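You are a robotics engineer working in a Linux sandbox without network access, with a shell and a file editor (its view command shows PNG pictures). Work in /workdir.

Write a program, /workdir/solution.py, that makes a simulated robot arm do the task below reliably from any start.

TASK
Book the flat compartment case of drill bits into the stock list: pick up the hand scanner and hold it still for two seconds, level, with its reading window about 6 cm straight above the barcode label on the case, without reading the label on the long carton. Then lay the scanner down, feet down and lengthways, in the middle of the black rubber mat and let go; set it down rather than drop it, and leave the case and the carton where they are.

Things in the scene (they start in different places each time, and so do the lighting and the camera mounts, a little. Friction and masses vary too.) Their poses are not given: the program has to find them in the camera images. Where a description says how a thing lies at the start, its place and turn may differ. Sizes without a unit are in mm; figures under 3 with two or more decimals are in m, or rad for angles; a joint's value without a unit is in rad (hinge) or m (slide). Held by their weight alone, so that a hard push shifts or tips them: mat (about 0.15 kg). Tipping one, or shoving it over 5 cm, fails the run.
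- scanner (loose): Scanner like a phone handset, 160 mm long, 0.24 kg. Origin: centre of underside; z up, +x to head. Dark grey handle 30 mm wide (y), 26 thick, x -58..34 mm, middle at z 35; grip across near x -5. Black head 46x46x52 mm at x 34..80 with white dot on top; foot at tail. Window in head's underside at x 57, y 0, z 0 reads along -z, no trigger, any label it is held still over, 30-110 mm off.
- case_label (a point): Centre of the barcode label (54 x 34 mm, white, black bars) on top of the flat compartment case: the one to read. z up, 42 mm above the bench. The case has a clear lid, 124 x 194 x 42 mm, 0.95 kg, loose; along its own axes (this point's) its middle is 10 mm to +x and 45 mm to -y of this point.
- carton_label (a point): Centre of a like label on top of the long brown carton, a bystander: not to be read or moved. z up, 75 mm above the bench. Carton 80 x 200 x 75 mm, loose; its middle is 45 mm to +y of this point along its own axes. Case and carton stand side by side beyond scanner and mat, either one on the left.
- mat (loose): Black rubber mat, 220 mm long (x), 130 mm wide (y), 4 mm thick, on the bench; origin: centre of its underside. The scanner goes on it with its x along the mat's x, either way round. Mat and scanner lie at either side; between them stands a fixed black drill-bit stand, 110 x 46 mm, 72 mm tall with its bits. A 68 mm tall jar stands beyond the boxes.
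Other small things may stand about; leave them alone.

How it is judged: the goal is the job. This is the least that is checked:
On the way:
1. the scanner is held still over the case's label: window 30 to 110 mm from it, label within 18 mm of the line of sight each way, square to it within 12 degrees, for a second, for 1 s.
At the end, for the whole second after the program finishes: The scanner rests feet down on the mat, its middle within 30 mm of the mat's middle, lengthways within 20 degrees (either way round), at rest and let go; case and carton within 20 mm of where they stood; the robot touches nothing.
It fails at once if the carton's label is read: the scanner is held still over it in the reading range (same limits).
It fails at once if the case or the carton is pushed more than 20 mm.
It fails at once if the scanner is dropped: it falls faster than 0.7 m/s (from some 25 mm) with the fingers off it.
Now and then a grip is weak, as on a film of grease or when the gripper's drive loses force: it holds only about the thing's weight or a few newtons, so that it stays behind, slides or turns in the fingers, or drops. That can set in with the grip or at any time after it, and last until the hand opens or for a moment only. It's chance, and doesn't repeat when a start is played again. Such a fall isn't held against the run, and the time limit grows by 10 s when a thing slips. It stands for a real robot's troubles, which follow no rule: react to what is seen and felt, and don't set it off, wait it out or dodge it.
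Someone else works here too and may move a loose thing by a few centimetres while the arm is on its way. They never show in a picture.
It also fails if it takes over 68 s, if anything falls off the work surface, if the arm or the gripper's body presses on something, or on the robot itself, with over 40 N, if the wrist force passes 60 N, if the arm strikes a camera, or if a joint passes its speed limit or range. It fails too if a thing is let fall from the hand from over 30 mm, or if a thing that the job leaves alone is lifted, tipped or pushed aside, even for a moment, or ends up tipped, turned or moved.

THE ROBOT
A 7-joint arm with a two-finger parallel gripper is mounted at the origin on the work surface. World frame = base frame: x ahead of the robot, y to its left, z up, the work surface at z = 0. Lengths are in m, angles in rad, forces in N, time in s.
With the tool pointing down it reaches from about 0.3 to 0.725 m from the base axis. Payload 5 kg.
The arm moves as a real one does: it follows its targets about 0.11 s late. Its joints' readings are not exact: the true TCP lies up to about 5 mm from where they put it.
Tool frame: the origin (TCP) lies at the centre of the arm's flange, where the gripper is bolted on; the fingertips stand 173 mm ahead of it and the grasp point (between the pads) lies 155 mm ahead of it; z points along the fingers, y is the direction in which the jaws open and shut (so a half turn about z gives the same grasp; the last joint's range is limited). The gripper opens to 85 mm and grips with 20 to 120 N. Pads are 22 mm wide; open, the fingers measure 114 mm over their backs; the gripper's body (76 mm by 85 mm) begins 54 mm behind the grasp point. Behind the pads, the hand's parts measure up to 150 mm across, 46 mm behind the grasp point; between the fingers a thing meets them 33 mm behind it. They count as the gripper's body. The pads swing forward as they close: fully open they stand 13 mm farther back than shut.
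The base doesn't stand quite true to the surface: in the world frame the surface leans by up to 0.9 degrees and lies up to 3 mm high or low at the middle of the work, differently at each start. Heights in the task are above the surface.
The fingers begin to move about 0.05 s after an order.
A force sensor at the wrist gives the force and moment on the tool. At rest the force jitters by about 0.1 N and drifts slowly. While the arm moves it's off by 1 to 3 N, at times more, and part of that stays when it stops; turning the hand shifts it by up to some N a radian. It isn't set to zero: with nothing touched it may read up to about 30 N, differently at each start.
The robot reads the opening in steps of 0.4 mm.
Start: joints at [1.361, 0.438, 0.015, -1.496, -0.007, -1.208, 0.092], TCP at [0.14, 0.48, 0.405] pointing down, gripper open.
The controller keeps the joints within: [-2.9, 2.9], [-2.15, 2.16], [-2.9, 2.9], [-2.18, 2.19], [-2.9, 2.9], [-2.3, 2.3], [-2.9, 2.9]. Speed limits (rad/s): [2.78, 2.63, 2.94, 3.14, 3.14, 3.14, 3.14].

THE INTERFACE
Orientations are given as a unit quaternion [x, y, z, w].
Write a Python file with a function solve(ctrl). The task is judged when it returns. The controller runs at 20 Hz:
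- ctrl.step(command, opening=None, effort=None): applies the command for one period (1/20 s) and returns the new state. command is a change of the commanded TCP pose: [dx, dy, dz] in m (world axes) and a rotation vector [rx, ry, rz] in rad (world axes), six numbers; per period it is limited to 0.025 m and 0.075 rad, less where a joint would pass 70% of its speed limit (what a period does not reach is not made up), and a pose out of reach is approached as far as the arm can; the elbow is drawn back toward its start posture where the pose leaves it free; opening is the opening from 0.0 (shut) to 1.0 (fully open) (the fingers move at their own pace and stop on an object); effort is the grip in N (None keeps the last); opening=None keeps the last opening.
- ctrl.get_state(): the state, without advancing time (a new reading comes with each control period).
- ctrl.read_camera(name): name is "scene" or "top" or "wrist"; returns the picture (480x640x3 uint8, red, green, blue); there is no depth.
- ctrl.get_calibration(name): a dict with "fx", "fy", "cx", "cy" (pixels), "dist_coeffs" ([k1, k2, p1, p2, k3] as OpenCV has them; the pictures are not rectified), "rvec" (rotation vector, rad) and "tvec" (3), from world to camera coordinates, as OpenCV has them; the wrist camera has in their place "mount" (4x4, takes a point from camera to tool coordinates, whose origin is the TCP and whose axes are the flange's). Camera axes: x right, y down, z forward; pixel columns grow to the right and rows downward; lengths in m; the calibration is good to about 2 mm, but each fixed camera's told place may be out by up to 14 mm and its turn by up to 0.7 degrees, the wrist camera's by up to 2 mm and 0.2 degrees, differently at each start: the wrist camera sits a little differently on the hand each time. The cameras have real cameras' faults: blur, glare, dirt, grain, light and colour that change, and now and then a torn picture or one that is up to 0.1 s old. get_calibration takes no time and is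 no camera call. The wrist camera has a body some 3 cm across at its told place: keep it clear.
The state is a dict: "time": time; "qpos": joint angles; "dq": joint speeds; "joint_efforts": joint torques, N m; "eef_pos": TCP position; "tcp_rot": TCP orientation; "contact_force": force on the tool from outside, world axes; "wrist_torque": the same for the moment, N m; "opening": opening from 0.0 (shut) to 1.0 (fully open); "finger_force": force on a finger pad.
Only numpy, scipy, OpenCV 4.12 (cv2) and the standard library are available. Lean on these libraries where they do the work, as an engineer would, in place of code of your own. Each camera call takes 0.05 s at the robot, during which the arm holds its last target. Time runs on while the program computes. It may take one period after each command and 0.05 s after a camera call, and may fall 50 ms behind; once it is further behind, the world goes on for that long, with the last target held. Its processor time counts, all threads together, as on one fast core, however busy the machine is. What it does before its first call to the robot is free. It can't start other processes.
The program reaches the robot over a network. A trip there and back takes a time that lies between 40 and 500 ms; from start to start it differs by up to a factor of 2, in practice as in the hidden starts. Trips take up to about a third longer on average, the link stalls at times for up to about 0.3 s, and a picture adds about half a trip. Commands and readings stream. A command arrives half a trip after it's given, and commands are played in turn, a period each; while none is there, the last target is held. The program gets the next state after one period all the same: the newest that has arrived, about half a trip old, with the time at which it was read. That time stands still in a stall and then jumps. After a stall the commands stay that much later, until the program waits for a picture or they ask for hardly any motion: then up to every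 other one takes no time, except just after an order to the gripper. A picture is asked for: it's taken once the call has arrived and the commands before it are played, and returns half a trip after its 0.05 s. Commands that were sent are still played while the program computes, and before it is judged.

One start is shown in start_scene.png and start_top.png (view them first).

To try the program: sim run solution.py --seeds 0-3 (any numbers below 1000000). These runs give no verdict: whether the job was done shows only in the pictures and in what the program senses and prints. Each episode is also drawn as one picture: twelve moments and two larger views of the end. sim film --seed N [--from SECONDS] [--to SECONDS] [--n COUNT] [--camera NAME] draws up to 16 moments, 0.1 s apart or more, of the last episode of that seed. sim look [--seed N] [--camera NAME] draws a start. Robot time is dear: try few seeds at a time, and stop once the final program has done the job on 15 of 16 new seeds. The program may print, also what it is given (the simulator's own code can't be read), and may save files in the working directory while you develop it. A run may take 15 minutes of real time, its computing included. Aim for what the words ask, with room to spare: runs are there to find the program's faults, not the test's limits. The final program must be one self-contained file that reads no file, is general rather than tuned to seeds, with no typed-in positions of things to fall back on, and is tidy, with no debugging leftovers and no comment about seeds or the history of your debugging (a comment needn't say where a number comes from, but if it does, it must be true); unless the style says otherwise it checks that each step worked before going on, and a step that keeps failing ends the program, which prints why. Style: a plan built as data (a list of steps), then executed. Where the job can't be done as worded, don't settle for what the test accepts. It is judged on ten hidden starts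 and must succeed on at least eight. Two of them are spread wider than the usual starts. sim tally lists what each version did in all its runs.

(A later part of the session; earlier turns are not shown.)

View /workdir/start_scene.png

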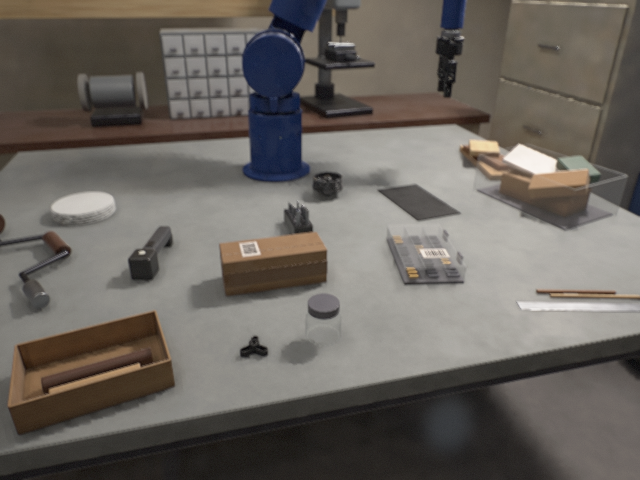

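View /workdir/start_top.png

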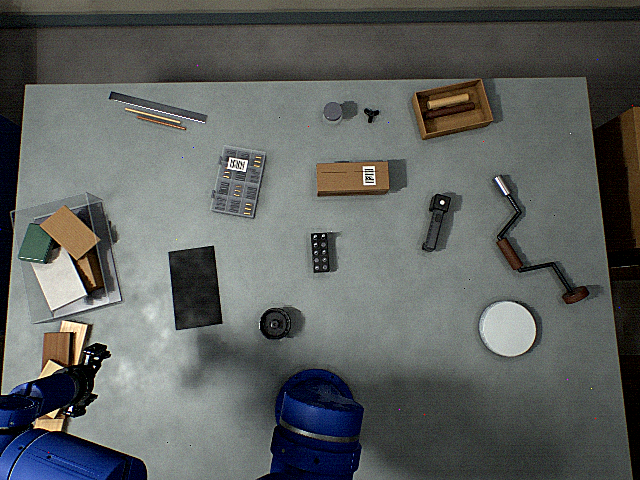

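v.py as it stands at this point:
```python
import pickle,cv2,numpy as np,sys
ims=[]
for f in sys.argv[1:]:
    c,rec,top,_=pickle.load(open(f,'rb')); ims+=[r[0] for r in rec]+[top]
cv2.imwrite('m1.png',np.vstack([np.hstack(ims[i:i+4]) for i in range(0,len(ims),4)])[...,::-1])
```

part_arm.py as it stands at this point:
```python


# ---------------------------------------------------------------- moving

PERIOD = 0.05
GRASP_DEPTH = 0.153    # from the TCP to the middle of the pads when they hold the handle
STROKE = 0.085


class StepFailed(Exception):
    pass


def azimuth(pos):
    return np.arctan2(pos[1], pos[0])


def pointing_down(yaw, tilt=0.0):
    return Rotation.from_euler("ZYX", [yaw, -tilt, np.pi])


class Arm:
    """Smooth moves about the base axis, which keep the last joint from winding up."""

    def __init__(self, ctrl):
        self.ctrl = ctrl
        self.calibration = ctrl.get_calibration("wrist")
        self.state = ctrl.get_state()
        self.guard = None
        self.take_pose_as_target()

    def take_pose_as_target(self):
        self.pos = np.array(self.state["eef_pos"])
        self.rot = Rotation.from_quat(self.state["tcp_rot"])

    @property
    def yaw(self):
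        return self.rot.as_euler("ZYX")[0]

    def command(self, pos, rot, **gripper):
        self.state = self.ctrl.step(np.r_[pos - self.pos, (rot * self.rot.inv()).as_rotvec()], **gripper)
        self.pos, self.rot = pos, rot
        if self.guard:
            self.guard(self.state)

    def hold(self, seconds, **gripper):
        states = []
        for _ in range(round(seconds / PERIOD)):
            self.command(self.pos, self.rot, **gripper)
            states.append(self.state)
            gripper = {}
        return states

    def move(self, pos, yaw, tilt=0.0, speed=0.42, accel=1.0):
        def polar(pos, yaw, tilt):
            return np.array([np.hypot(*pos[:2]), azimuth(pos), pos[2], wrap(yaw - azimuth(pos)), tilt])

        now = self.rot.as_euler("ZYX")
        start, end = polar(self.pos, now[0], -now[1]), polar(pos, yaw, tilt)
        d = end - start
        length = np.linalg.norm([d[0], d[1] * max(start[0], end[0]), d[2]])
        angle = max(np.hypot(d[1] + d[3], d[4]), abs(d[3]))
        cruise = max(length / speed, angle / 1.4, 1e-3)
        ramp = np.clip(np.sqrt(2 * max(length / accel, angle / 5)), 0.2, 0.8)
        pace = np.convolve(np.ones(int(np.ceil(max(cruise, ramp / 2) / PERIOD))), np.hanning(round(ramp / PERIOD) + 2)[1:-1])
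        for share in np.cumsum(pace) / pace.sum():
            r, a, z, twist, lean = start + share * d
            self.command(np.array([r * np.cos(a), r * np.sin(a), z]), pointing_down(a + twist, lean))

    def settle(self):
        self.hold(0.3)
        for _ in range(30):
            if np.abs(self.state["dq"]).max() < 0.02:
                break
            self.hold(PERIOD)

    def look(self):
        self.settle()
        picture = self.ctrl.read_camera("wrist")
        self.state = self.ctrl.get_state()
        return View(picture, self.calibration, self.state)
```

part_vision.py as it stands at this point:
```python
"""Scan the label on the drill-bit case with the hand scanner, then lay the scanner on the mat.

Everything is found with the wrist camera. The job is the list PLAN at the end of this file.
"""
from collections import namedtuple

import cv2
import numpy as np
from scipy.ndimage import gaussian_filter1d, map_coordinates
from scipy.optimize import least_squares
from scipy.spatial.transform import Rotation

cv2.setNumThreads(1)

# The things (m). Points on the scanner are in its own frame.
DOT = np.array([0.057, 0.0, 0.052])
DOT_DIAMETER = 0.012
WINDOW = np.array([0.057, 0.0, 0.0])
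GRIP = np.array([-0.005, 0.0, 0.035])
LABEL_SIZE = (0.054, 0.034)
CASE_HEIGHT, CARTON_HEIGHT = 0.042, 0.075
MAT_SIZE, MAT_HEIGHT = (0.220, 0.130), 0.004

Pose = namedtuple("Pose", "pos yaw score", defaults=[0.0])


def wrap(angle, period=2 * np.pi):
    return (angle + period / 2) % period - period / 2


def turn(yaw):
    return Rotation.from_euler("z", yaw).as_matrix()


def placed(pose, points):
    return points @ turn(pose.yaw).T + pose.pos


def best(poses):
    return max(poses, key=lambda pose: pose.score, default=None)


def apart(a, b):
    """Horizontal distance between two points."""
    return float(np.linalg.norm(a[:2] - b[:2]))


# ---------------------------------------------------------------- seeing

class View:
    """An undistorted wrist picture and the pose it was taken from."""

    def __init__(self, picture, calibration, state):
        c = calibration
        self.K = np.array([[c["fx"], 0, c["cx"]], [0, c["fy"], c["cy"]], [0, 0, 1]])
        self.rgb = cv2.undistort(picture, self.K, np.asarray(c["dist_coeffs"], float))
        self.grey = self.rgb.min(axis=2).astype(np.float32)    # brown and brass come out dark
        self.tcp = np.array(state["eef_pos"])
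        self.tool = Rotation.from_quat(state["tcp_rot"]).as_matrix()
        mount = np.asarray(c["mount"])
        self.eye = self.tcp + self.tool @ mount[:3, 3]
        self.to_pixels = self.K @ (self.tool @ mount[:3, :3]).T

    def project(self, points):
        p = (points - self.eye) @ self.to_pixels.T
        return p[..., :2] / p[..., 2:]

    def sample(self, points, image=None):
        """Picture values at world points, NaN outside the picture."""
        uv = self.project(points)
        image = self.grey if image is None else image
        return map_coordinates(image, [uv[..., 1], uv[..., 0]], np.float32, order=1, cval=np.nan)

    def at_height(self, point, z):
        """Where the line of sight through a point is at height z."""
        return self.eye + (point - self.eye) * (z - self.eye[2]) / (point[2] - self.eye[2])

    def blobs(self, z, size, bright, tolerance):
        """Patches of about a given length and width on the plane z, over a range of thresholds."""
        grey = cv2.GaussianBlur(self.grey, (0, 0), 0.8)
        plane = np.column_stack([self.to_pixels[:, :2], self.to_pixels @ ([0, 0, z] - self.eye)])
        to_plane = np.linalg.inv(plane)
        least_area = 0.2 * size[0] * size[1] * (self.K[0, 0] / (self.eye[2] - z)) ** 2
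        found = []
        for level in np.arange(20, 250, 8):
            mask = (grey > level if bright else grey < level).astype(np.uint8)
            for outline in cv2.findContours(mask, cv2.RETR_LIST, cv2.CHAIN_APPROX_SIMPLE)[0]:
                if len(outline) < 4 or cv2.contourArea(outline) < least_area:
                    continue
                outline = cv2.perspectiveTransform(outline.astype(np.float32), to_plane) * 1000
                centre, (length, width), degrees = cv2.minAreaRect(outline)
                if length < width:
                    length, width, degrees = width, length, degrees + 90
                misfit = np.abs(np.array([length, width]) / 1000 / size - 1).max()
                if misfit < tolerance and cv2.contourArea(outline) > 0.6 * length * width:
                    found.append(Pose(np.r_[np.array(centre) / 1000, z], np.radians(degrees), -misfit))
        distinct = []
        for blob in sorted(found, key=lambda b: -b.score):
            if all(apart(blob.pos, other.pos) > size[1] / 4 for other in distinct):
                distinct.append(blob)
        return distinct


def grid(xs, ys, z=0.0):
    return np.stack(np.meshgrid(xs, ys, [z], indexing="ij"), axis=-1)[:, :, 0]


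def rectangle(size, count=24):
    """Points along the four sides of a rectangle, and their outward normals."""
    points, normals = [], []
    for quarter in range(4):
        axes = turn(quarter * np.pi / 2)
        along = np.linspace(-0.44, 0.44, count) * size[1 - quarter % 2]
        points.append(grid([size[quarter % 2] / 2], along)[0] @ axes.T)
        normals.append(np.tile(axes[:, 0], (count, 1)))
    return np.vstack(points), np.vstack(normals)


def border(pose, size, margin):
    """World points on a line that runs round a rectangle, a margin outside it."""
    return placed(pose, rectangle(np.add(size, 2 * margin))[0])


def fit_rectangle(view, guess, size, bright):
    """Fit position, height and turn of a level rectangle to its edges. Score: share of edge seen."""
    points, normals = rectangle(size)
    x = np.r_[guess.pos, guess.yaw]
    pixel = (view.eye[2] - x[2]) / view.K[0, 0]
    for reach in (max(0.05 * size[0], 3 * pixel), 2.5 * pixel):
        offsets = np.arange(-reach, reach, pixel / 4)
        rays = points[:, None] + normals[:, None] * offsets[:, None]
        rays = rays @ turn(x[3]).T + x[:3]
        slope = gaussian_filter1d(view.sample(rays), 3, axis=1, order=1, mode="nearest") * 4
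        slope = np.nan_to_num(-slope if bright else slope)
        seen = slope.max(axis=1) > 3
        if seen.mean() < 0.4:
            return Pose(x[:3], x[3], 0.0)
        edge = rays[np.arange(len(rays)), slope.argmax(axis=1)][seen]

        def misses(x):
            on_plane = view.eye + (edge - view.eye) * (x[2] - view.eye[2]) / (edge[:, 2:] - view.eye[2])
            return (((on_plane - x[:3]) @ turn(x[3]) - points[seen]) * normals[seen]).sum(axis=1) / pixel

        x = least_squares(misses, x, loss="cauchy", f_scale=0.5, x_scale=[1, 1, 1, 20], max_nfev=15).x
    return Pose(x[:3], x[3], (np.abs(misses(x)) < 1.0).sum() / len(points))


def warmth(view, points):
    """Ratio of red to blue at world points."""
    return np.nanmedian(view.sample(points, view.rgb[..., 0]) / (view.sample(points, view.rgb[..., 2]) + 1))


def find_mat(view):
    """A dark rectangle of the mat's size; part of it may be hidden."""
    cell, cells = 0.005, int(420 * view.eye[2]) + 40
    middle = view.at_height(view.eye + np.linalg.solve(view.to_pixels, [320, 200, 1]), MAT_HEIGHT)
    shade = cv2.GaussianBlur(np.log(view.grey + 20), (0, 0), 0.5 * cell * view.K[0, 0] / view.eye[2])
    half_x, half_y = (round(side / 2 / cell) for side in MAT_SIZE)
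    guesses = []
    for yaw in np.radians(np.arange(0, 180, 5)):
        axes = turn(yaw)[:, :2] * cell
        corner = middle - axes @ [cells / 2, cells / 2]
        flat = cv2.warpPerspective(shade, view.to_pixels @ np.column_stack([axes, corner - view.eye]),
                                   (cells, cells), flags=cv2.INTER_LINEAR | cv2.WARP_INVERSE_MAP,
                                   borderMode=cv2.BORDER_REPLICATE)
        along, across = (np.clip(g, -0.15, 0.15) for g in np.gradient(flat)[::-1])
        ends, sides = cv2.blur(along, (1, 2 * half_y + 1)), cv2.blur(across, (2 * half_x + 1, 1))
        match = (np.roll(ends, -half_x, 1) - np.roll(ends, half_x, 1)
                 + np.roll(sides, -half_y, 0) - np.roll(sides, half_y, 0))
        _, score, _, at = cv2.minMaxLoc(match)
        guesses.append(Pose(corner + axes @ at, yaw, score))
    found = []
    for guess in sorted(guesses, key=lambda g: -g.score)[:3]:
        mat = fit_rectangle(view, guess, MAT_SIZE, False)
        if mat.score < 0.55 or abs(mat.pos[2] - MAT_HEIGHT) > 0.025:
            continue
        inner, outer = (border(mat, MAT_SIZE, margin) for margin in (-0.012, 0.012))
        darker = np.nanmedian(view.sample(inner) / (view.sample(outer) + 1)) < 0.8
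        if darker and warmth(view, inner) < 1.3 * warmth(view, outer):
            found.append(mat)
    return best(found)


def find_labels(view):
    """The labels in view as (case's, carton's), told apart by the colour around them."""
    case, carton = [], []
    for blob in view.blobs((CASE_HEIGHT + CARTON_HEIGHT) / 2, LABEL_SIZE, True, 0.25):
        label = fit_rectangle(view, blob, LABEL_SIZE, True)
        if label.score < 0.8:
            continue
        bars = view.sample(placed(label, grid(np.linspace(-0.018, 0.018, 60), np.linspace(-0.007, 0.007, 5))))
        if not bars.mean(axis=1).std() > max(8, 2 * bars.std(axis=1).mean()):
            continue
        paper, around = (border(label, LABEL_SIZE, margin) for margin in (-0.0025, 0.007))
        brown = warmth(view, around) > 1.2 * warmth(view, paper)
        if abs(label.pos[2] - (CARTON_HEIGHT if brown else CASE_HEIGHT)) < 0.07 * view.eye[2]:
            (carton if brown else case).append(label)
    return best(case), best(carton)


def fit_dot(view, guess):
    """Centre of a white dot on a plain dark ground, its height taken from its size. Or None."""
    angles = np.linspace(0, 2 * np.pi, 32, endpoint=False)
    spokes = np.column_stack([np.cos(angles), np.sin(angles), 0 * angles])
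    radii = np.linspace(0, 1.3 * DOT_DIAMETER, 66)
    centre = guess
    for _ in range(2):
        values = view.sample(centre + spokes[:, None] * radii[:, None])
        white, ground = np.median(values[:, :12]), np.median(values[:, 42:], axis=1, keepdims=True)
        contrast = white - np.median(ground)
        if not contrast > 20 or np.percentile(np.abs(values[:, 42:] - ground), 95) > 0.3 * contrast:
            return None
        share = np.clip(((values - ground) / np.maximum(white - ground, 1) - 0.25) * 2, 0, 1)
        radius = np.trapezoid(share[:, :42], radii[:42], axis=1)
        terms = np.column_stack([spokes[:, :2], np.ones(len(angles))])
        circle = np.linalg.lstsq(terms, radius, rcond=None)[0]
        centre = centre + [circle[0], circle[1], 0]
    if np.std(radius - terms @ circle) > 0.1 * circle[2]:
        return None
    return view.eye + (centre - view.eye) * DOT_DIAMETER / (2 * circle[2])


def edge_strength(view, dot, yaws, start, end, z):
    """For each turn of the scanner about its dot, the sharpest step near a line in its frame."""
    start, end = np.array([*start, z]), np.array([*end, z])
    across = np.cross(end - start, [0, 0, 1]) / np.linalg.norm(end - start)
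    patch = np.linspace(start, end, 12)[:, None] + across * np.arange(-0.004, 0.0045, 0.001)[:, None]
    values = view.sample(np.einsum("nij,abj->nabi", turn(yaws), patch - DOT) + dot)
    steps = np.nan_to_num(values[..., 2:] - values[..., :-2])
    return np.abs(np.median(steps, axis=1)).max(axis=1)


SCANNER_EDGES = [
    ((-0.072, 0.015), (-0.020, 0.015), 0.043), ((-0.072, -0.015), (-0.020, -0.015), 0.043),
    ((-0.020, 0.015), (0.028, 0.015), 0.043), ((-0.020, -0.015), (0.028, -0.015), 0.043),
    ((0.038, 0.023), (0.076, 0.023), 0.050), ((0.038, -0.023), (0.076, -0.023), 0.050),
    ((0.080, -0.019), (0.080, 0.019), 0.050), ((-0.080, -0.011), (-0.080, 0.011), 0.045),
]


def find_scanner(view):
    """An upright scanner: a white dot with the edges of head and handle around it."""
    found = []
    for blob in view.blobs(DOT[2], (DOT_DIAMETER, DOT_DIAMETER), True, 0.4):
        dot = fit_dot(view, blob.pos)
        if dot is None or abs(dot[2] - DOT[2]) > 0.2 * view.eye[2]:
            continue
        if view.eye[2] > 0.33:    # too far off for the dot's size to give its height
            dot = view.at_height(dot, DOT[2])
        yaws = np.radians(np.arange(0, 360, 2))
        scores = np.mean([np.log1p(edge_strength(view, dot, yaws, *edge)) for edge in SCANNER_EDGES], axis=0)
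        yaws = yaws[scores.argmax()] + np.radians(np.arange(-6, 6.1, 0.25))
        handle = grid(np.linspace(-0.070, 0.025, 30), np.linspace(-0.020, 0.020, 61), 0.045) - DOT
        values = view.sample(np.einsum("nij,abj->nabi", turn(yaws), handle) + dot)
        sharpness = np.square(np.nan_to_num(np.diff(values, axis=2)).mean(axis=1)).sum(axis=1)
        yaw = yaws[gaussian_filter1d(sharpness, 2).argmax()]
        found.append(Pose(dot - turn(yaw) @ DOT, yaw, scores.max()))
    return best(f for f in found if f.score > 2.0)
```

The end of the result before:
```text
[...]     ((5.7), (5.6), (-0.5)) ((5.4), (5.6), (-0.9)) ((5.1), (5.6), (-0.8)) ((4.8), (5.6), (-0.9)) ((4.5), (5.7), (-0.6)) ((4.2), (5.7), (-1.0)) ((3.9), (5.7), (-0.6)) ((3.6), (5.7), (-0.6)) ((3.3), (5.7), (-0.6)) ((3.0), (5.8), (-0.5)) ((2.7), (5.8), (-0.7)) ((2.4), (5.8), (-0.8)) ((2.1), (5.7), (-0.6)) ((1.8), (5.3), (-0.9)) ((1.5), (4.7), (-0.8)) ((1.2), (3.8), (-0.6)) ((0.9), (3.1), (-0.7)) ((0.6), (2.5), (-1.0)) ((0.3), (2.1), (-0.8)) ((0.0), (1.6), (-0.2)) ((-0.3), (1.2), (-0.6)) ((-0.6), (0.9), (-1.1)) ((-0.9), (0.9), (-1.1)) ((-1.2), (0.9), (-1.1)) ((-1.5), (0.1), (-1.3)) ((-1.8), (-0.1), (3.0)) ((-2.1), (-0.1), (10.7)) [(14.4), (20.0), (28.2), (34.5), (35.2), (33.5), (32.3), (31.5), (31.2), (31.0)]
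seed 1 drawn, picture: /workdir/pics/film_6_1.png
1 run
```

```bash
cd /workdir; cat > v.py <<'E'
import pickle,cv2,numpy as np,sys
c,rec,_,_=pickle.load(open(sys.argv[1],'rb'))
idx=range(len(rec)) if len(sys.argv)<3 else range(*map(int,sys.argv[2:4]))
ims=[cv2.putText(rec[i][0].copy(),f"{i} t={rec[i][1]['time']:.1f}",(5,25),0,.8,(255,255,0),2) for i in idx if i<len(rec)]
while len(ims)%4: ims.append(ims[0]*0)
m=np.vstack([np.hstack(ims[i:i+4]) for i in range(0,len(ims),4)])[...,::-1]
cv2.imwrite('m1.png',cv2.resize(m,None,fx=.7,fy=.7,interpolation=cv2.INTER_AREA))
E
python3 v.py data/r219110674.pkl
```

View /workdir/m1.png

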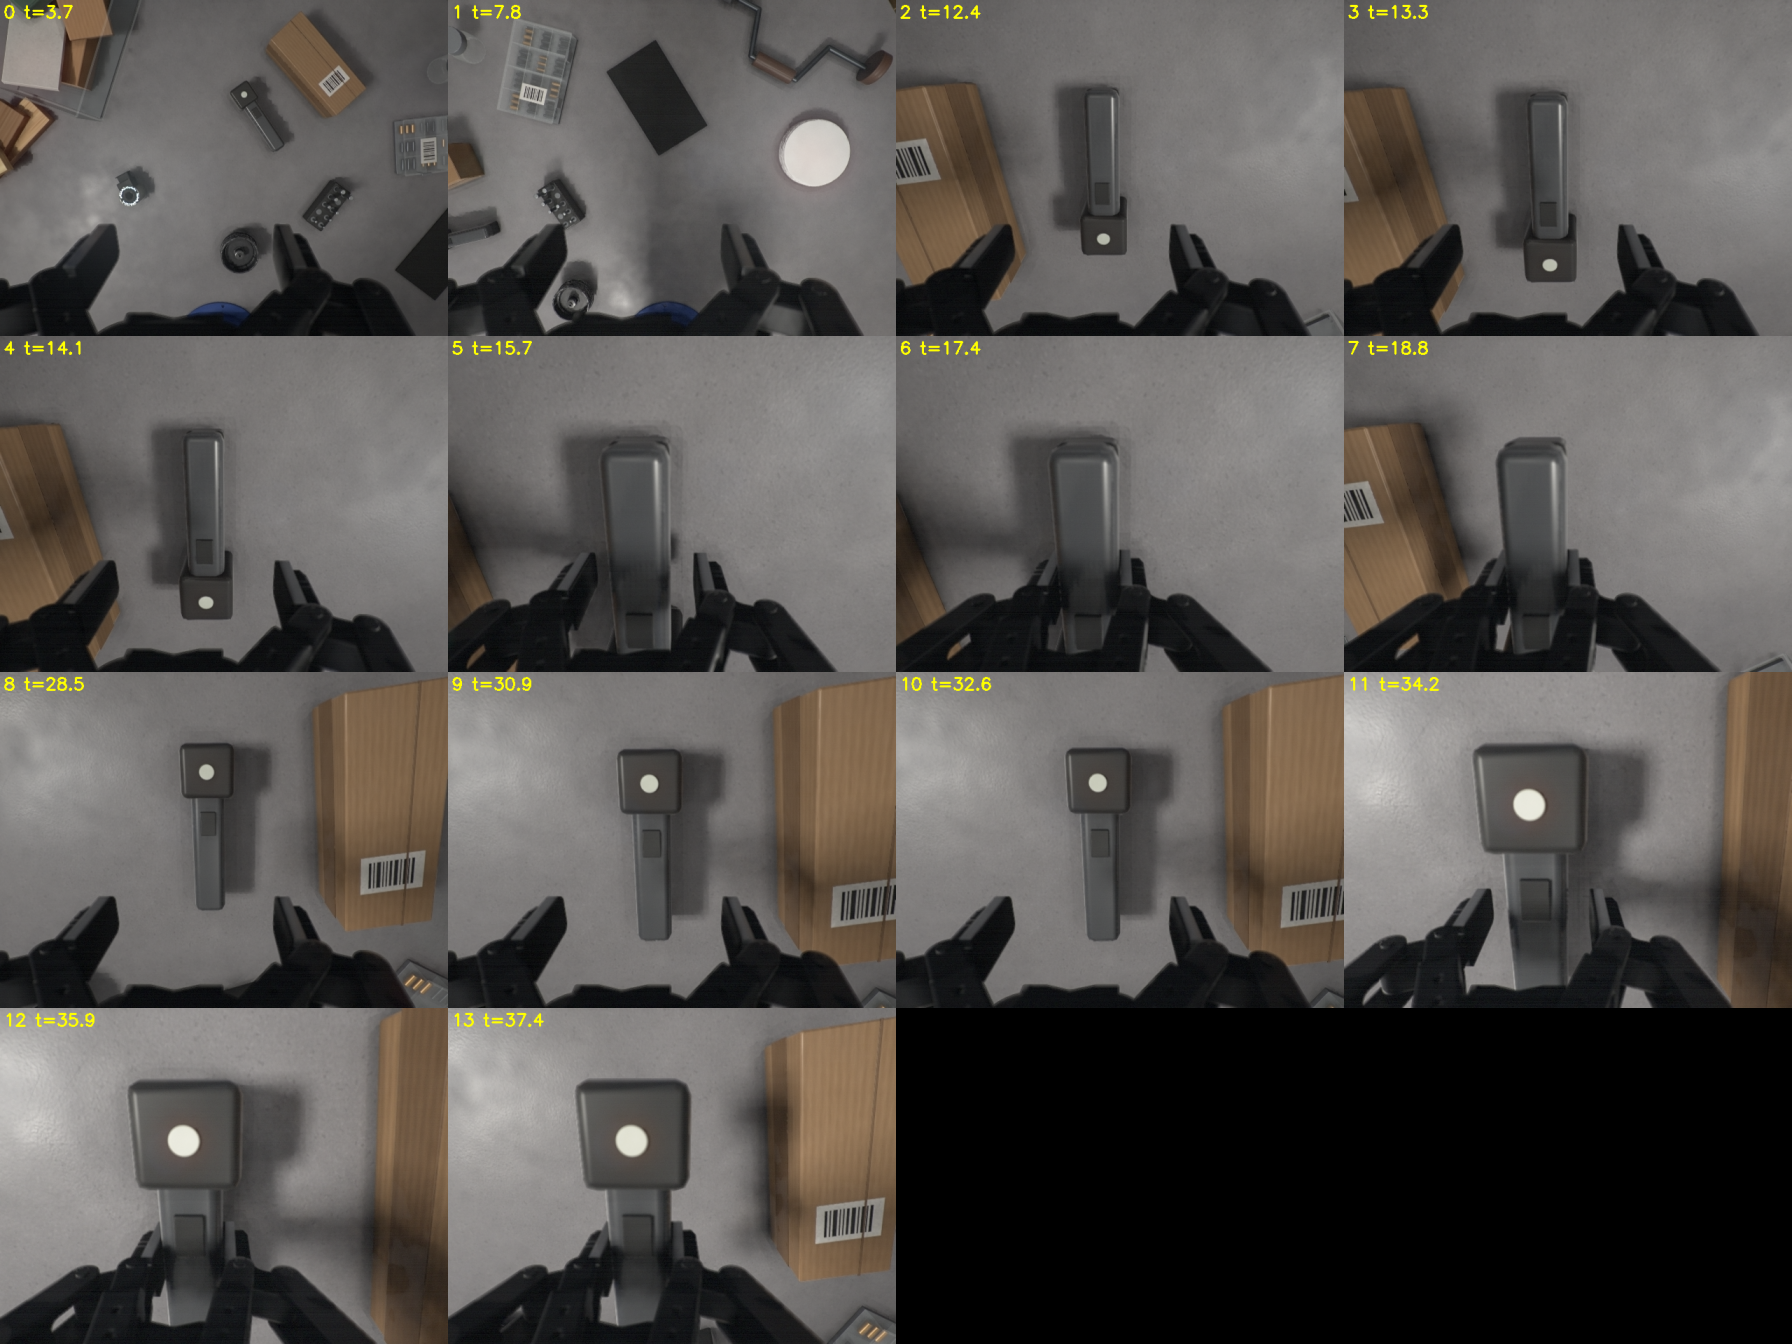

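```bash
cd /workdir; python3 - <<'E'
import pickle,numpy as np
from part_vision import *
np.set_printoptions(precision=1,suppress=True,linewidth=200)
c,rec,log,_=pickle.load(open('data/r219110674.pkl','rb'))
for i in range(45,165,1):
    cm,k,s=log[i]
    if i<80 or i>105: print(i,round(s['time'],2),cm[:3]*1e3,s['eef_pos']*1e3,np.abs(s['dq']).max().round(3))
for i in (11,12,13):
    v=View(rec[i][0],c,rec[i][1]); d=fit_dot(v,v.tcp+v.tool@[.062,0,.136]); print(v.tool.T@(d-v.tcp)*1e3,d*1e3)
E
```

```text
45 2.27 [0. 0. 0.] [347.1 237.6 642.4] 0.058
46 2.32 [0. 0. 0.] [347.1 237.4 642.2] 0.062
47 2.37 [0. 0. 0.] [347.  237.3 641.8] 0.062
48 2.42 [0. 0. 0.] [346.9 237.3 641.3] 0.062
49 2.48 [0. 0. 0.] [346.8 237.3 641. ] 0.062
50 2.52 [0. 0. 0.] [346.8 237.3 640.9] 0.059
51 2.58 [0. 0. 0.] [346.8 237.4 640.8] 0.053
52 2.62 [0. 0. 0.] [346.8 237.3 640.8] 0.054
53 2.67 [0. 0. 0.] [346.8 237.3 640.7] 0.053
54 2.73 [0. 0. 0.] [346.7 237.3 640.7] 0.053
55 2.77 [0. 0. 0.] [346.7 237.2 640.7] 0.052
56 2.83 [0. 0. 0.] [346.7 237.2 640.6] 0.051
57 2.88 [0. 0. 0.] [346.7 237.2 640.6] 0.049
58 2.92 [0. 0. 0.] [346.7 237.2 640.6] 0.048
59 2.98 [0. 0. 0.] [346.7 237.2 640.6] 0.049
60 3.02 [0. 0. 0.] [346.7 237.2 640.6] 0.049
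61 3.08 [0. 0. 0.] [346.7 237.2 640.5] 0.049
62 3.12 [0. 0. 0.] [346.7 237.2 640.5] 0.044
63 3.17 [0. 0. 0.] [346.7 237.2 640.5] 0.043
64 3.23 [0. 0. 0.] [346.7 237.2 640.5] 0.043
65 3.27 [0. 0. 0.] [346.7 237.2 640.5] 0.046
66 3.32 [0. 0. 0.] [346.7 237.2 640.5] 0.042
67 3.38 [0. 0. 0.] [346.7 237.2 640.5] 0.041
68 3.42 [0. 0. 0.] [346.7 237.2 640.5] 0.042
69 3.48 [0. 0. 0.] [346.7 237.2 640.5] 0.037
70 3.52 [0. 0. 0.] [346.7 237.2 640.5] 0.039
71 3.58 [0. 0. 0.] [346.7 237.2 640.5] 0.038
72 3.99 [ 0.  -0.1  0. ] [346.6 237.2 640.5] 0.002
73 4.04 [ 0.2 -0.3  0. ] [346.6 237.2 640.5] 0.002
74 4.1 [ 0.6 -0.9  0. ] [346.6 237.2 640.5] 0.002
75 4.15 [ 1.2 -1.8  0. ] [346.7 237.1 640.5] 0.018
76 4.19 [ 2.1 -3.2  0. ] [346.9 236.9 640.5] 0.037
77 4.25 [ 3.1 -4.8  0. ] [347.5 236.3 640.5] 0.072
78 4.3 [ 4.3 -6.8  0. ] [348.4 235.  640.5] 0.109
79 4.34 [ 5.4 -9.   0. ] [349.7 233.1 640.5] 0.15
106 5.7 [-2.1 -3.2  0. ] [ 357.1 -216.5  641. ] 0.487
107 5.75 [-1.2 -1.8  0. ] [ 352.1 -224.5  641. ] 0.394
108 5.79 [-0.6 -0.9  0. ] [ 348.8 -229.7  641. ] 0.318
109 5.85 [-0.2 -0.3  0. ] [ 345.1 -235.2  641. ] 0.222
110 5.9 [-0.  -0.1  0. ] [ 343.3 -238.1  641. ] 0.149
111 5.94 [0. 0. 0.] [ 343.  -239.1  640.8] 0.101
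112 6.0 [0. 0. 0.] [ 344.3 -238.8  640.3] 0.164
113 6.05 [0. 0. 0.] [ 346.1 -237.5  639.7] 0.183
114 6.1 [0. 0. 0.] [ 347.9 -236.6  639.4] 0.175
115 6.14 [0. 0. 0.] [ 349.1 -236.2  639.2] 0.157
116 6.2 [0. 0. 0.] [ 349.8 -236.   639.6] 0.13
117 6.25 [0. 0. 0.] [ 349.6 -236.2  640.3] 0.113
118 6.3 [0. 0. 0.] [ 348.9 -236.5  640.9] 0.109
119 6.35 [0. 0. 0.] [ 348.  -236.8  641.1] 0.111
120 6.4 [0. 0. 0.] [ 347.3 -236.9  641.1] 0.116
121 6.45 [0. 0. 0.] [ 346.9 -237.   641. ] 0.121
122 6.5 [0. 0. 0.] [ 346.7 -237.   641. ] 0.121
123 6.55 [0. 0. 0.] [ 346.7 -237.   640.9] 0.12
124 6.6 [0. 0. 0.] [ 346.8 -236.9  640.8] 0.114
125 6.65 [0. 0. 0.] [ 346.8 -236.9  640.7] 0.109
126 6.7 [0. 0. 0.] [ 346.8 -236.9  640.6] 0.109
127 6.75 [0. 0. 0.] [ 346.8 -237.   640.5] 0.105
128 6.8 [0. 0. 0.] [ 346.7 -237.   640.5] 0.102
129 6.85 [0. 0. 0.] [ 346.7 -237.   640.5] 0.103
130 6.9 [0. 0. 0.] [ 346.6 -237.   640.5] 0.102
131 6.95 [0. 0. 0.] [ 346.6 -237.   640.5] 0.101
132 6.99 [0. 0. 0.] [ 346.6 -236.9  640.5] 0.099
133 7.05 [0. 0. 0.] [ 346.6 -236.9  640.5] 0.097
134 7.1 [0. 0. 0.] [ 346.6 -236.9  640.5] 0.097
135 7.15 [0. 0. 0.] [ 346.6 -236.9  640.5] 0.094
136 7.2 [0. 0. 0.] [ 346.6 -236.9  640.5] 0.094
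137 7.25 [0. 0. 0.] [ 346.5 -236.9  640.5] 0.09
138 7.3 [0. 0. 0.] [ 346.5 -236.9  640.5] 0.093
139 7.35 [0. 0. 0.] [ 346.5 -236.9  640.5] 0.088
140 7.39 [0. 0. 0.] [ 346.5 -236.9  640.5] 0.085
141 7.45 [0. 0. 0.] [ 346.5 -236.9  640.5] 0.086
142 7.5 [0. 0. 0.] [ 346.5 -236.9  640.5] 0.082
143 7.55 [0. 0. 0.] [ 346.5 -236.9  640.5] 0.081
144 7.59 [0. 0. 0.] [ 346.5 -236.9  640.5] 0.083
145 7.65 [0. 0. 0.] [ 346.5 -236.9  640.5] 0.079
146 7.7 [0. 0. 0.] [ 346.5 -236.9  640.5] 0.079
147 8.04 [ 0.  0. -0.] [ 346.5 -236.8  640.5] 0.003
148 8.08 [ 0.2  0.2 -0.2] [ 346.5 -236.8  640.5] 0.003
149 8.14 [ 0.5  0.4 -0.5] [ 346.5 -236.9  640.6] 0.012
150 8.19 [ 1.1  0.9 -1. ] [ 346.4 -237.   640.5] 0.029
151 8.24 [ 1.9  1.5 -1.8] [ 346.4 -237.   640.1] 0.066
152 8.29 [ 2.8  2.4 -2.7] [ 346.9 -236.7  639.6] 0.12
153 8.34 [ 3.9  3.4 -3.7] [ 348.  -235.9  638.8] 0.188
154 8.38 [ 5.   4.5 -4.9] [ 349.  -235.3  637.8] 0.291
155 8.44 [ 6.1  5.7 -6. ] [ 350.8 -234.3  635.6] 0.443
156 8.49 [ 7.1  6.9 -7.1] [ 353.3 -232.2  632.9] 0.599
157 8.54 [ 7.9  8.  -8. ] [ 356.7 -228.7  629.5] 0.763
158 8.59 [ 8.4  9.1 -8.7] [ 361.2 -223.7  625.4] 0.923
159 8.64 [ 8.7  9.9 -9.3] [ 367.1 -217.4  620. ] 1.073
160 8.69 [ 8.7 10.6 -9.6] [ 374.4 -209.8  613.1] 1.202
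161 8.74 [ 8.6 11.2 -9.7] [ 382.6 -201.1  605. ] 1.301
162 8.78 [ 8.3 11.6 -9.8] [ 390.  -193.1  597.5] 1.359
163 8.84 [ 8.  11.9 -9.8] [ 400.6 -181.   586.3] 1.411
164 8.89 [ 7.6 12.3 -9.8] [ 409.6 -169.9  576.4] 1.427
[ 62.5   0.6 134.3] [518.7 290.4  53.2]
[ 62.4  -0.  134.6] [519.4 291.3  53.9]
[ 62.5  -0.  134.5] [518.9 291.  163.8]
```

```bash
cd /workdir; python3 - <<'E'
s=open('part_arm.py').read()
a=s.index('    def settle'); b=s.index('    def look')
s=s[:a]+'''    def settle(self):
        """Wait until the readings show the hand at rest."""
        states = self.hold(0.3)
        for _ in range(25):
            first, last = states[-4], states[-1]
            drift = np.linalg.norm(np.subtract(last["eef_pos"], first["eef_pos"]))
            spin = np.linalg.norm(np.subtract(last["tcp_rot"], first["tcp_rot"]))
            if last["time"] - first["time"] > 0.1 and drift < 0.0012 and spin < 0.002:
                break
            states += self.hold(PERIOD)

    def go(self, pos, yaw, tilt=0.0, **pace):
        """Move, come to rest and check that the hand got there."""
        for _ in range(3):
            self.move(pos, yaw, tilt, **pace)
            self.settle()
            twist = (Rotation.from_quat(self.state["tcp_rot"]) * self.rot.inv()).magnitude()
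            if np.linalg.norm(self.state["eef_pos"] - pos) < 0.004 and twist < 0.025:
                return
            self.take_pose_as_target()
        raise StepFailed(f"the hand does not get to {np.round(pos, 3)}")

    def lower(self, floor, speed, force):
        """Go down to the height `floor`, or until something pushes back. True if it did."""
        rest = np.mean([s["contact_force"][2] for s in self.hold(0.15)])
        lead = 0.003 + 0.25 * speed    # how far the target may run ahead of the newest reading
        for _ in range(int((self.pos[2] - floor) / speed / PERIOD * 2) + 20):
            z = self.state["eef_pos"][2]
            if self.state["contact_force"][2] - rest > force:
                self.command(np.r_[self.pos[:2], z], self.rot)
                return True
            if z < floor + 0.0015:
                break
            self.command(np.r_[self.pos[:2], min(self.pos[2], max(self.pos[2] - speed * PERIOD, z - lead, floor))], self.rot)
        return False

'''+s[b:].replace("        self.settle()\n","")
open('part_arm.py','w').write(s)
E
cat > part_job.py <<'E'


# ---------------------------------------------------------------- the job

UP = np.array([0.0, 0.0, 1.0])
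HANDLE_WIDTH = 0.030
GRIP_FORCE, LIGHT_GRIP = 60, 22
AJAR = 0.68                # opening that clears the handle and keeps off the scanner's neighbours
SCAN_GAP, SCAN_TIME = 0.060, 2.0
CARRY_HEIGHT = 0.112       # of the scanner's underside: clears the carton, the stand and the jar
TRAVEL_Z = CARRY_HEIGHT + GRIP[2] + GRASP_DEPTH
TWIST_LIMIT = 2.78         # of the hand away from pointing outward, set by the last joint
REACH = 0.70
SURVEY = [(0.42, 0.55), (0.42, -0.55), (0.46, 0.0), (0.52, 0.35), (0.52, -0.35), (0.36, 0.8), (0.36, -0.8)]


class Slipped(Exception):
    """The scanner has moved in the fingers or left them."""


class Job:
    """What is known of the scene and of the grip."""

    def __init__(self, ctrl):
        self.arm = Arm(ctrl)
        self.scanner = self.mat = self.label = self.carton_label = None
        self.facing = 1        # +1: the scanner's head is on the camera's side of the hand; -1: its tail
        self.mark = None       # where the scanner's dot was in the hand when gripped
        self.sag = 0.0         # how much lower than when gripped part of the scanner may hang
        self.picked_from = None
        self.scanned = False

    def note(self, text):
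        print(f"{self.arm.state['time']:5.1f} s  {text}")

    def hand_for(self, point, at, yaw):
        """TCP position that puts a point of the held scanner at a place, the hand turned by yaw."""
        return at + turn(yaw) @ ((GRIP - point) * [self.facing, self.facing, 1]) + GRASP_DEPTH * UP

    def feel(self, state):
        if state["opening"] * STROKE < HANDLE_WIDTH - 0.006:
            raise Slipped("the fingers have closed on nothing")

    def dot_in_hand(self, view):
        expected = (DOT - GRIP) * [1, 1, -1] + GRASP_DEPTH * UP
        dots = view.blobs((view.tcp + view.tool @ expected)[2], (DOT_DIAMETER, DOT_DIAMETER), True, 0.4)
        for blob in dots:
            dot = fit_dot(view, blob.pos)
            if dot is not None and np.linalg.norm(view.tool.T @ (dot - view.tcp) - expected) < 0.05:
                return view.tool.T @ (dot - view.tcp)
        return None

    def look_holding(self):
        """A picture, having checked in it that the scanner sits in the hand as it did."""
        for _ in range(3):
            view = self.arm.look()
            if self.facing < 0:
                return view
            dot = self.dot_in_hand(view)
            shift = np.inf if dot is None else np.linalg.norm(dot - self.mark)
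            self.note(f"DBG shift {shift*1000:.1f} {None if dot is None else (dot-self.mark)*1000} F {self.arm.state['finger_force']:.0f}")
            if shift < 0.004:
                return view
        self.sag = min(1.4 * shift, 0.06)
        raise Slipped("the scanner has shifted in the fingers")


def twist(pos, yaw):
    return wrap(yaw - azimuth(pos))


def beside(point, yaw, ahead, aside):
    """TCP position at travel height from which a point is seen past the held scanner."""
    return np.r_[(point - turn(yaw) @ [ahead, -aside, 0])[:2], TRAVEL_Z]


def awkwardness(job, positions, yaw):
    """Cost of using a turn of the hand at some positions: limits first, then the turning it takes."""
    now = twist(job.arm.pos, job.arm.yaw)
    beyond = sum(max(np.hypot(*p[:2]) - REACH, 0.33 - np.hypot(*p[:2]), 0) * 10
                 + max(abs(twist(p, yaw)) - TWIST_LIMIT, 0) for p in positions)
    swing = np.abs(np.diff([now] + [twist(p, yaw) for p in positions])).sum()
    return 100 * beyond + swing


def survey(job):
    """Look down from high up, from one place after another, until all three things are found."""
    job.arm.move(np.r_[job.arm.pos[:2], max(job.arm.pos[2], TRAVEL_Z + 0.05)], job.arm.yaw)
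    job.scanner = None
    for radius, bearing in SURVEY:
        job.arm.go(turn(bearing) @ [radius, 0, 0.64], bearing, tilt=0.2)
        view = job.arm.look()
        label, carton_label = find_labels(view)
        job.label, job.carton_label = job.label or label, job.carton_label or carton_label
        job.scanner = job.scanner or find_scanner(view)
        job.mat = job.mat or find_mat(view)
        missing = [name for name in ("scanner", "mat", "label") if getattr(job, name) is None]
        if not missing:
            job.note(f"DBG {job.scanner} {job.mat} {job.label} {job.carton_label}")
            return
    raise StepFailed("not seen: " + ", ".join(missing))


def grasp_pose(job):
    yaw = job.scanner.yaw + (job.facing < 0) * np.pi
    return placed(job.scanner, GRIP) + GRASP_DEPTH * UP, yaw


def sight_scanner(job, height):
    """Look at the scanner from about a height above the grasp, changing the view if need be."""
    pos, yaw = grasp_pose(job)
    for shift in ([0, 0, 0], [-0.02, 0.03, 0.05], [-0.04, -0.04, 0.12]):
        job.arm.go(pos + height * UP + turn(yaw) @ shift, yaw)
        scanner = find_scanner(job.arm.look())
        job.note(f"DBG {scanner}")
        if scanner:
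            job.scanner = scanner
            return
    raise StepFailed("the scanner is not where it was")


def aim_at_scanner(job):
    """Close in on the scanner, looking again on the way, until the hand is just above the grasp."""
    heights = [0.115, 0.055]
    for _ in range(6):
        if len(heights) == 2:
            job.facing = 1 if abs(twist(placed(job.scanner, GRIP), job.scanner.yaw)) < TWIST_LIMIT else -1
        sight_scanner(job, heights[0])
        pos, yaw = grasp_pose(job)
        if apart(pos, job.arm.pos) < 0.008 and abs(wrap(yaw - job.arm.yaw)) < 0.06 and len(heights) == 1:
            return
        if apart(pos, job.arm.pos) < 0.04 and abs(wrap(yaw - job.arm.yaw)) < 0.3:
            heights = heights[-1:]
    raise StepFailed("the scanner's place keeps changing")


def grip(job):
    arm = job.arm
    pos, yaw = grasp_pose(job)
    arm.hold(0.1, opening=AJAR)
    arm.move(pos + 0.035 * UP, yaw, speed=0.15)
    arm.go(pos, yaw, speed=0.08)
    arm.hold(0.6, opening=0.0, effort=GRIP_FORCE)
    view = arm.look()
    job.mark = job.dot_in_hand(view) if job.facing > 0 else True
    width = arm.state["opening"] * STROKE
    job.note(f"DBG mark {job.mark} w {width} F {arm.state['finger_force']} facing {job.facing}")
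    if abs(width - HANDLE_WIDTH) > 0.004 or job.mark is None:
        let_go(job)
        raise StepFailed(f"no proper hold on the handle (fingers {width * 1000:.0f} mm apart)")
    job.picked_from, job.sag = (pos, yaw), 0.0
    arm.guard = job.feel


def lift(job):
    pos, yaw = job.picked_from
    job.arm.go(pos + 0.015 * UP, yaw)
    job.look_holding()
    job.arm.move(np.r_[pos[:2], max(TRAVEL_Z, pos[2] + 0.03)], yaw, speed=0.25)


def sight_label(job, yaw):
    for aside in (0.085, 0.125, 0.055):
        job.arm.go(beside(job.label.pos, yaw, 0.062, aside), yaw)
        label = find_labels(job.look_holding())[0]
        job.note(f"DBG {label}")
        if label and label.score > 0.85:
            return label
    raise StepFailed("the case's label is not in sight")


def aim_at_label(job):
    """Choose a turn of the hand that reaches the label and keeps the window off the carton's."""
    def cost(yaw):
        stops = [beside(job.label.pos, yaw, 0.062, 0.085), job.hand_for(WINDOW, job.label.pos, yaw)]
        window = stops[0] + turn(yaw) @ (WINDOW - GRIP) * job.facing
        risky = job.carton_label is not None and apart(window, job.carton_label.pos) < 0.09
        return awkwardness(job, stops, yaw) + 0.5 * abs(twist(stops[1], yaw)) + 20 * risky

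    job.label = sight_label(job, min(np.radians(np.arange(-180, 180, 5)), key=cost))


def scan(job):
    """Hold the window over the label, then make sure that the label lay there all the while."""
    arm, yaw = job.arm, job.arm.yaw
    arm.go(job.hand_for(WINDOW, job.label.pos + SCAN_GAP * UP, yaw), yaw, speed=0.25)
    states = arm.hold(SCAN_TIME + 0.3)
    job.look_holding()
    wander = np.linalg.norm(np.ptp([s["eef_pos"] for s in states], axis=0))
    before, job.label = job.label, sight_label(job, yaw)
    moved = apart(before.pos, job.label.pos)
    if moved > 0.008 or wander > 0.005:
        raise StepFailed(f"the label moved by {moved * 1000:.0f} mm, the hand by {wander * 1000:.0f} mm")
    job.scanned = True


def aim_at_mat(job):
    def cost(yaw):
        return awkwardness(job, [beside(job.mat.pos, yaw, 0.015, 0.10), job.mat.pos], yaw)

    yaw = min((job.mat.yaw, job.mat.yaw + np.pi), key=cost)
    for aside, higher in ((0.10, 0.0), (0.13, 0.05), (-0.13, 0.08)):
        job.arm.go(beside(job.mat.pos, yaw, 0.015, aside) + higher * UP, yaw)
        mat = find_mat(job.look_holding())
        job.note(f"DBG {mat}")
        if mat and mat.score > 0.7:
            job.mat = mat._replace(yaw=yaw + wrap(mat.yaw - yaw, np.pi))
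            return
    raise StepFailed("the mat is not in sight")


def set_down(job, pos, yaw):
    """Lower the scanner until it bears on what is under it; the light grip yields to a hard touch."""
    arm = job.arm
    arm.go(np.r_[pos[:2], min(pos[2] + 0.007 + job.sag, max(arm.pos[2], pos[2]))], yaw, speed=0.2)
    arm.hold(PERIOD, effort=LIGHT_GRIP)
    touched = job.sag > 0 and arm.lower(pos[2] + 0.005, 0.02, 12)
    touched = touched or arm.lower(pos[2] - 0.008, 0.007, 4)
    job.note(f"DBG touched {touched} at {(arm.state['eef_pos'][2]-pos[2])*1000:.1f}")
    return touched


def lay_on_mat(job):
    pos = job.hand_for(np.zeros(3), job.mat.pos, job.mat.yaw)
    job.arm.move(np.r_[pos[:2], TRAVEL_Z], job.mat.yaw)
    if not set_down(job, pos, job.mat.yaw):
        raise Slipped("no touch is felt at the mat")


def let_go(job):
    arm = job.arm
    arm.guard = None
    arm.hold(0.5, opening=AJAR, effort=GRIP_FORCE)
    for _ in range(30):
        if arm.state["opening"] > AJAR - 0.05:
            break
        arm.hold(PERIOD)
    else:
        raise StepFailed("the fingers do not open")
    yaw = arm.yaw + (job.facing < 0) * np.pi
    job.scanner = Pose(np.r_[(arm.pos - turn(yaw) @ GRIP)[:2], 0.0], yaw)
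    arm.move(np.r_[arm.pos[:2], max(TRAVEL_Z + 0.04, arm.pos[2])], arm.yaw, speed=0.3)
    arm.hold(PERIOD, opening=1.0)


def check_result(job):
    arm = job.arm
    pos, yaw = arm.pos, arm.yaw
    scanner = mat = None
    for shift in ([0, 0, 0], [-0.04, 0, 0.06], [-0.04, 0.05, 0.12]):
        arm.go(pos + turn(yaw) @ shift, yaw)
        view = arm.look()
        scanner, mat = scanner or find_scanner(view), mat or find_mat(view)
        if scanner and mat:
            break
    else:
        raise StepFailed("scanner and mat are not both in sight")
    job.scanner, job.mat = scanner, mat
    off, skew = apart(scanner.pos, mat.pos), np.degrees(abs(wrap(scanner.yaw - mat.yaw, np.pi)))
    report = f"the scanner lies {off * 1000:.0f} mm and {skew:.0f} degrees off the middle of the mat"
    if off > 0.015 or skew > 10:
        raise StepFailed(report)
    job.note(report)


def put_down_after_slip(job):
    """If the scanner is still in the hand, stand it on the nearest clear place: where it lay, or the mat."""
    arm = job.arm
    arm.guard = None
    arm.settle()
    if arm.state["opening"] * STROKE < HANDLE_WIDTH - 0.006:
        return
    yaw = arm.yaw + wrap(job.mat.yaw - arm.yaw, np.pi)
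    if abs(twist(job.mat.pos, yaw)) > TWIST_LIMIT:
        yaw += np.pi
    places = [job.picked_from, (job.hand_for(np.zeros(3), job.mat.pos, yaw), yaw)]
    pos, yaw = min(places, key=lambda place: apart(place[0], arm.pos) + 0.2 * abs(wrap(place[1] - arm.yaw)))
    if apart(pos, arm.pos) > 0.02:
        arm.move(np.r_[arm.pos[:2], TRAVEL_Z + job.sag], arm.yaw)
        arm.move(np.r_[pos[:2], TRAVEL_Z + job.sag], yaw)
    set_down(job, pos, yaw)


# ---------------------------------------------------------------- the plan

# A step that fails is followed by the step named in `retry_from`; `needed` says whether to run it.
Step = namedtuple("Step", "name action retry_from needed", defaults=[lambda job: True])


def unscanned(job):
    return not job.scanned


PLAN = [
    Step("survey", survey, "survey"),
    Step("aim at scanner", aim_at_scanner, "survey"),
    Step("grip", grip, "aim at scanner"),
    Step("lift", lift, "lift"),
    Step("aim at label", aim_at_label, "aim at label", unscanned),
    Step("scan", scan, "scan", unscanned),
    Step("aim at mat", aim_at_mat, "aim at mat"),
    Step("lay on mat", lay_on_mat, "aim at mat"),
    Step("let go", let_go, "let go"),
    Step("check result", check_result, "aim at scanner"),
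]
AFTER_SLIP = [
    Step("put down", put_down_after_slip, "put down"),
    Step("open hand", let_go, "open hand"),
] + PLAN[1:]
TRIES = 3


def steps_from(name):
    steps = PLAN if any(step.name == name for step in PLAN) else AFTER_SLIP
    return steps[[step.name for step in steps].index(name):]


def solve(ctrl):
    job = Job(ctrl)
    failures = Counter()
    to_do = list(PLAN)
    while to_do:
        step = to_do.pop(0)
        if not step.needed(job):
            continue
        try:
            step.action(job)
            job.note(f"{step.name}: done")
        except (StepFailed, Slipped) as trouble:
            job.note(f"{step.name}: {trouble}")
            failures[step.name] += 1
            if failures[step.name] >= TRIES:
                job.note(f"giving up: '{step.name}' failed {TRIES} times")
                return
            to_do = list(AFTER_SLIP) if isinstance(trouble, Slipped) else steps_from(step.retry_from)
E
sed -i 's/from collections import namedtuple/from collections import Counter, namedtuple/' part_vision.py
cat > r.sh <<'E'
cat part_vision.py part_arm.py part_job.py hook.py > dev.py; sim run dev.py --seeds $1 | sed -E 's/np.float(64|32)//g; s/Pose|pos=array|yaw=|score=//g; s/([0-9]\.[0-9]{4})[0-9]+/\1/g'
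E
bash r.sh 0-3
```

```text
seed 0: stopped at 10.55 s: the force at the wrist passed 60 N (10.55 s, 0.54 s of it while the program computed)
  peaks (forces smoothed over 0.04 s; joint_speed as a share of its limit): {'wrist_N': 68.26, 'joint_speed': 0.29}
  printed:
    data/r219321520.pkl
      2.7 s  DBG (([ 0.3758, -0.0169,  0.    ]), (0.0349), (2.2418)) (([0.5086, 0.3914, 0.0044]), (0.1138), (1.0)) (([0.6498, 0.2037, 0.0612]), (0.0633), (1.0)) None
      2.7 s  survey: done
      5.2 s  DBG (([ 0.3697, -0.0278, -0.0421]), (0.0218), (2.3059))
      6.5 s  DBG None
      7.7 s  DBG (([ 0.3774, -0.0328, -0.0235]), (6.3137), (2.2918))
      9.0 s  DBG (([ 0.3702, -0.0239, -0.0143]), (0.0305), (2.7000))
      9.8 s  DBG (([ 0.371 , -0.0267, -0.0198]), (0.0305), (2.2707))
      9.8 s  aim at scanner: done
seed 1: ran (26.72 s, 1.28 s of it while the program computed)
  peaks (forces smoothed over 0.04 s; joint_speed as a share of its limit): {'wrist_N': 10.66, 'joint_speed': 0.29}
  printed:
    data/r219321547.pkl
      5.7 s  DBG (([0.4957, 0.2365, 0.    ]), (1.2086), (3.1573)) (([ 0.4975, -0.3137, -0.002 ]), (3.0980), (1.0)) (([ 0.6481, -0.1052,  0.0397]), (0.7194), (1.0)) (([0.6357, 0.1578, 0.0697]), (2.9175), (1.0))
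      5.7 s  survey: done
      8.7 s  DBG (([0.4974, 0.2379, 0.003 ]), (1.2086), (3.1449))
      9.8 s  DBG (([0.4977, 0.2368, 0.0022]), (1.2130), (3.4097))
      9.8 s  aim at scanner: done
     12.0 s  DBG mark [0.064  0.0001 0.1365] w 0.0290 F 59.4150 facing 1
     12.0 s  grip: done
     12.8 s  DBG shift 0.1 [ 0.0154  0.0073 -0.0739] F 59
     13.6 s  lift: done
     15.5 s  DBG shift 0.0 [-0.0268 -0.0063 -0.0252] F 59
     15.5 s  DBG None
     17.1 s  DBG shift 0.1 [-0.0251 -0.0031 -0.0453] F 59
     17.1 s  DBG None
     18.3 s  DBG shift 0.1 [-0.0247 -0.0129 -0.0676] F 59
     18.3 s  DBG None
     18.3 s  aim at label: the case's label is not in sight
     19.6 s  DBG shift 0.1 [-0.03   -0.0118 -0.04  ] F 59
     19.6 s  DBG None
     20.6 s  DBG shift 0.3 [-0.0691 -0.0626  0.2349] F 59
     20.6 s  DBG None
     22.1 s  DBG shift 0.1 [-0.0502 -0.0414  0.0971] F 59
     22.1 s  DBG None
     22.1 s  aim at label: the case's label is not in sight
     23.1 s  DBG shift 0.1 [-0.0214 -0.0157 -0.0557] F 59
     23.1 s  DBG None
     23.9 s  DBG shift 0.1 [-0.0491 -0.0353  0.1154] F 59
     23.9 s  DBG None
     25.3 s  DBG shift 0.1 [-0.0496 -0.0376  0.0897] F 59
     25.3 s  DBG None
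     25.3 s  aim at label: the case's label is not in sight
     25.3 s  giving up: 'aim at label' failed 3 times
seed 2: ran (37.3 s, 0.96 s of it while the program computed)
  peaks (forces smoothed over 0.04 s; joint_speed as a share of its limit): {'wrist_N': 40.4, 'joint_speed': 0.45}; upsets: ['scanner was moved 19 mm at 8.3 s']
  printed:
    data/r219321515.pkl
      5.9 s  DBG (([ 0.4632, -0.2377,  0.    ]), (2.1685), (3.1014)) (([ 0.4079,  0.2907, -0.0002]), (2.9174), (1.0)) (([ 0.5969, -0.0773,  0.0381]), (0.8023), (1.0)) (([0.6417, 0.1424, 0.0772]), (0.1157), (1.0))
      5.9 s  survey: done
      9.4 s  DBG (([ 0.4835, -0.2438,  0.0041]), (2.1685), (3.0211))
     10.9 s  DBG (([ 0.4842, -0.2443,  0.0021]), (2.1729), (3.1085))
     10.9 s  aim at scanner: done
     13.1 s  DBG mark [0.0604 0.0016 0.1375] w 0.0286 F 59.2491 facing 1
     13.1 s  grip: done
     13.9 s  DBG shift 0.2 [ 0.0313  0.0221 -0.1476] F 59
     14.7 s  lift: done
     15.9 s  DBG shift 0.2 [-0.0583 -0.0342  0.2236] F 59
     15.9 s  DBG (([ 0.5985, -0.0734,  0.041 ]), (0.8057), (1.0))
     15.9 s  aim at label: done
     19.6 s  DBG shift 1.1 [ 0.2038  0.1577 -1.0585] F 59
     20.6 s  DBG shift 0.5 [ 0.0861  0.0809 -0.4726] F 59
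     20.6 s  DBG None
     22.8 s  scan: the hand does not get to [ 0.554 -0.206  0.3  ]
     27.2 s  DBG shift 1.2 [ 0.2188  0.1709 -1.1304] F 59
     28.3 s  DBG shift 0.1 [ 0.0004  0.0252 -0.0714] F 59
     28.3 s  DBG (([ 0.5969, -0.0728,  0.0468]), (0.8055), (0.8541))
     28.3 s  scan: done
     31.0 s  DBG shift 1.4 [ 0.1438  0.1941 -1.3517] F 59
     31.0 s  DBG (([0.4094, 0.2946, 0.0029]), (2.9174), (0.9479))
     31.0 s  aim at mat: done
     33.5 s  DBG touched True at 8.5
     33.5 s  lay on mat: done
     35.0 s  let go: done
     35.8 s  the scanner lies 3 mm and 0 degrees off the middle of the mat
     35.8 s  check result: done
seed 3: stopped at 31.40 s: the force at the wrist passed 60 N (31.4 s, 0.49 s of it while the program computed)
  peaks (forces smoothed over 0.04 s; joint_speed as a share of its limit): {'wrist_N': 68.73, 'joint_speed': 0.4}; upsets: ['scanner was moved 25 mm at 3.9 s']
  printed:
    data/r219321656.pkl
      2.6 s  DBG (([0.4745, 0.1701, 0.    ]), (3.8353), (3.4496)) (([ 0.4169, -0.2022, -0.0022]), (2.9658), (0.8958)) (([0.6959, 0.0518, 0.046 ]), (2.7350), (1.0)) None
      2.6 s  survey: done
      5.0 s  DBG (([0.468 , 0.1937, 0.0055]), (3.8309), (3.2847))
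      6.0 s  DBG (([0.4683, 0.1963, 0.0052]), (3.8397), (3.2209))
      6.0 s  aim at scanner: done
      8.3 s  DBG mark True w 0.0286 F 59.2799 facing -1
      8.3 s  grip: done
      9.9 s  lift: done
     12.1 s  DBG None
     13.1 s  DBG (([0.6961, 0.0517, 0.0451]), (2.7341), (0.9895))
     13.1 s  aim at label: done
     18.5 s  DBG None
     19.7 s  DBG None
     21.0 s  DBG None
     21.0 s  scan: the case's label is not in sight
     26.2 s  DBG None
     27.1 s  DBG (([0.696 , 0.0527, 0.0455]), (2.7350), (0.9270))
     27.1 s  scan: done
     29.7 s  DBG (([ 0.4158, -0.2014, -0.0037]), (2.9686), (0.9687))
     29.7 s  aim at mat: done
seed 0 drawn, picture: /workdir/pics/film_10_0.png
seed 1 drawn, picture: /workdir/pics/film_10_1.png
seed 2 drawn, picture: /workdir/pics/film_10_2.png
seed 3 drawn, picture: /workdir/pics/film_10_3.png
4 run
```

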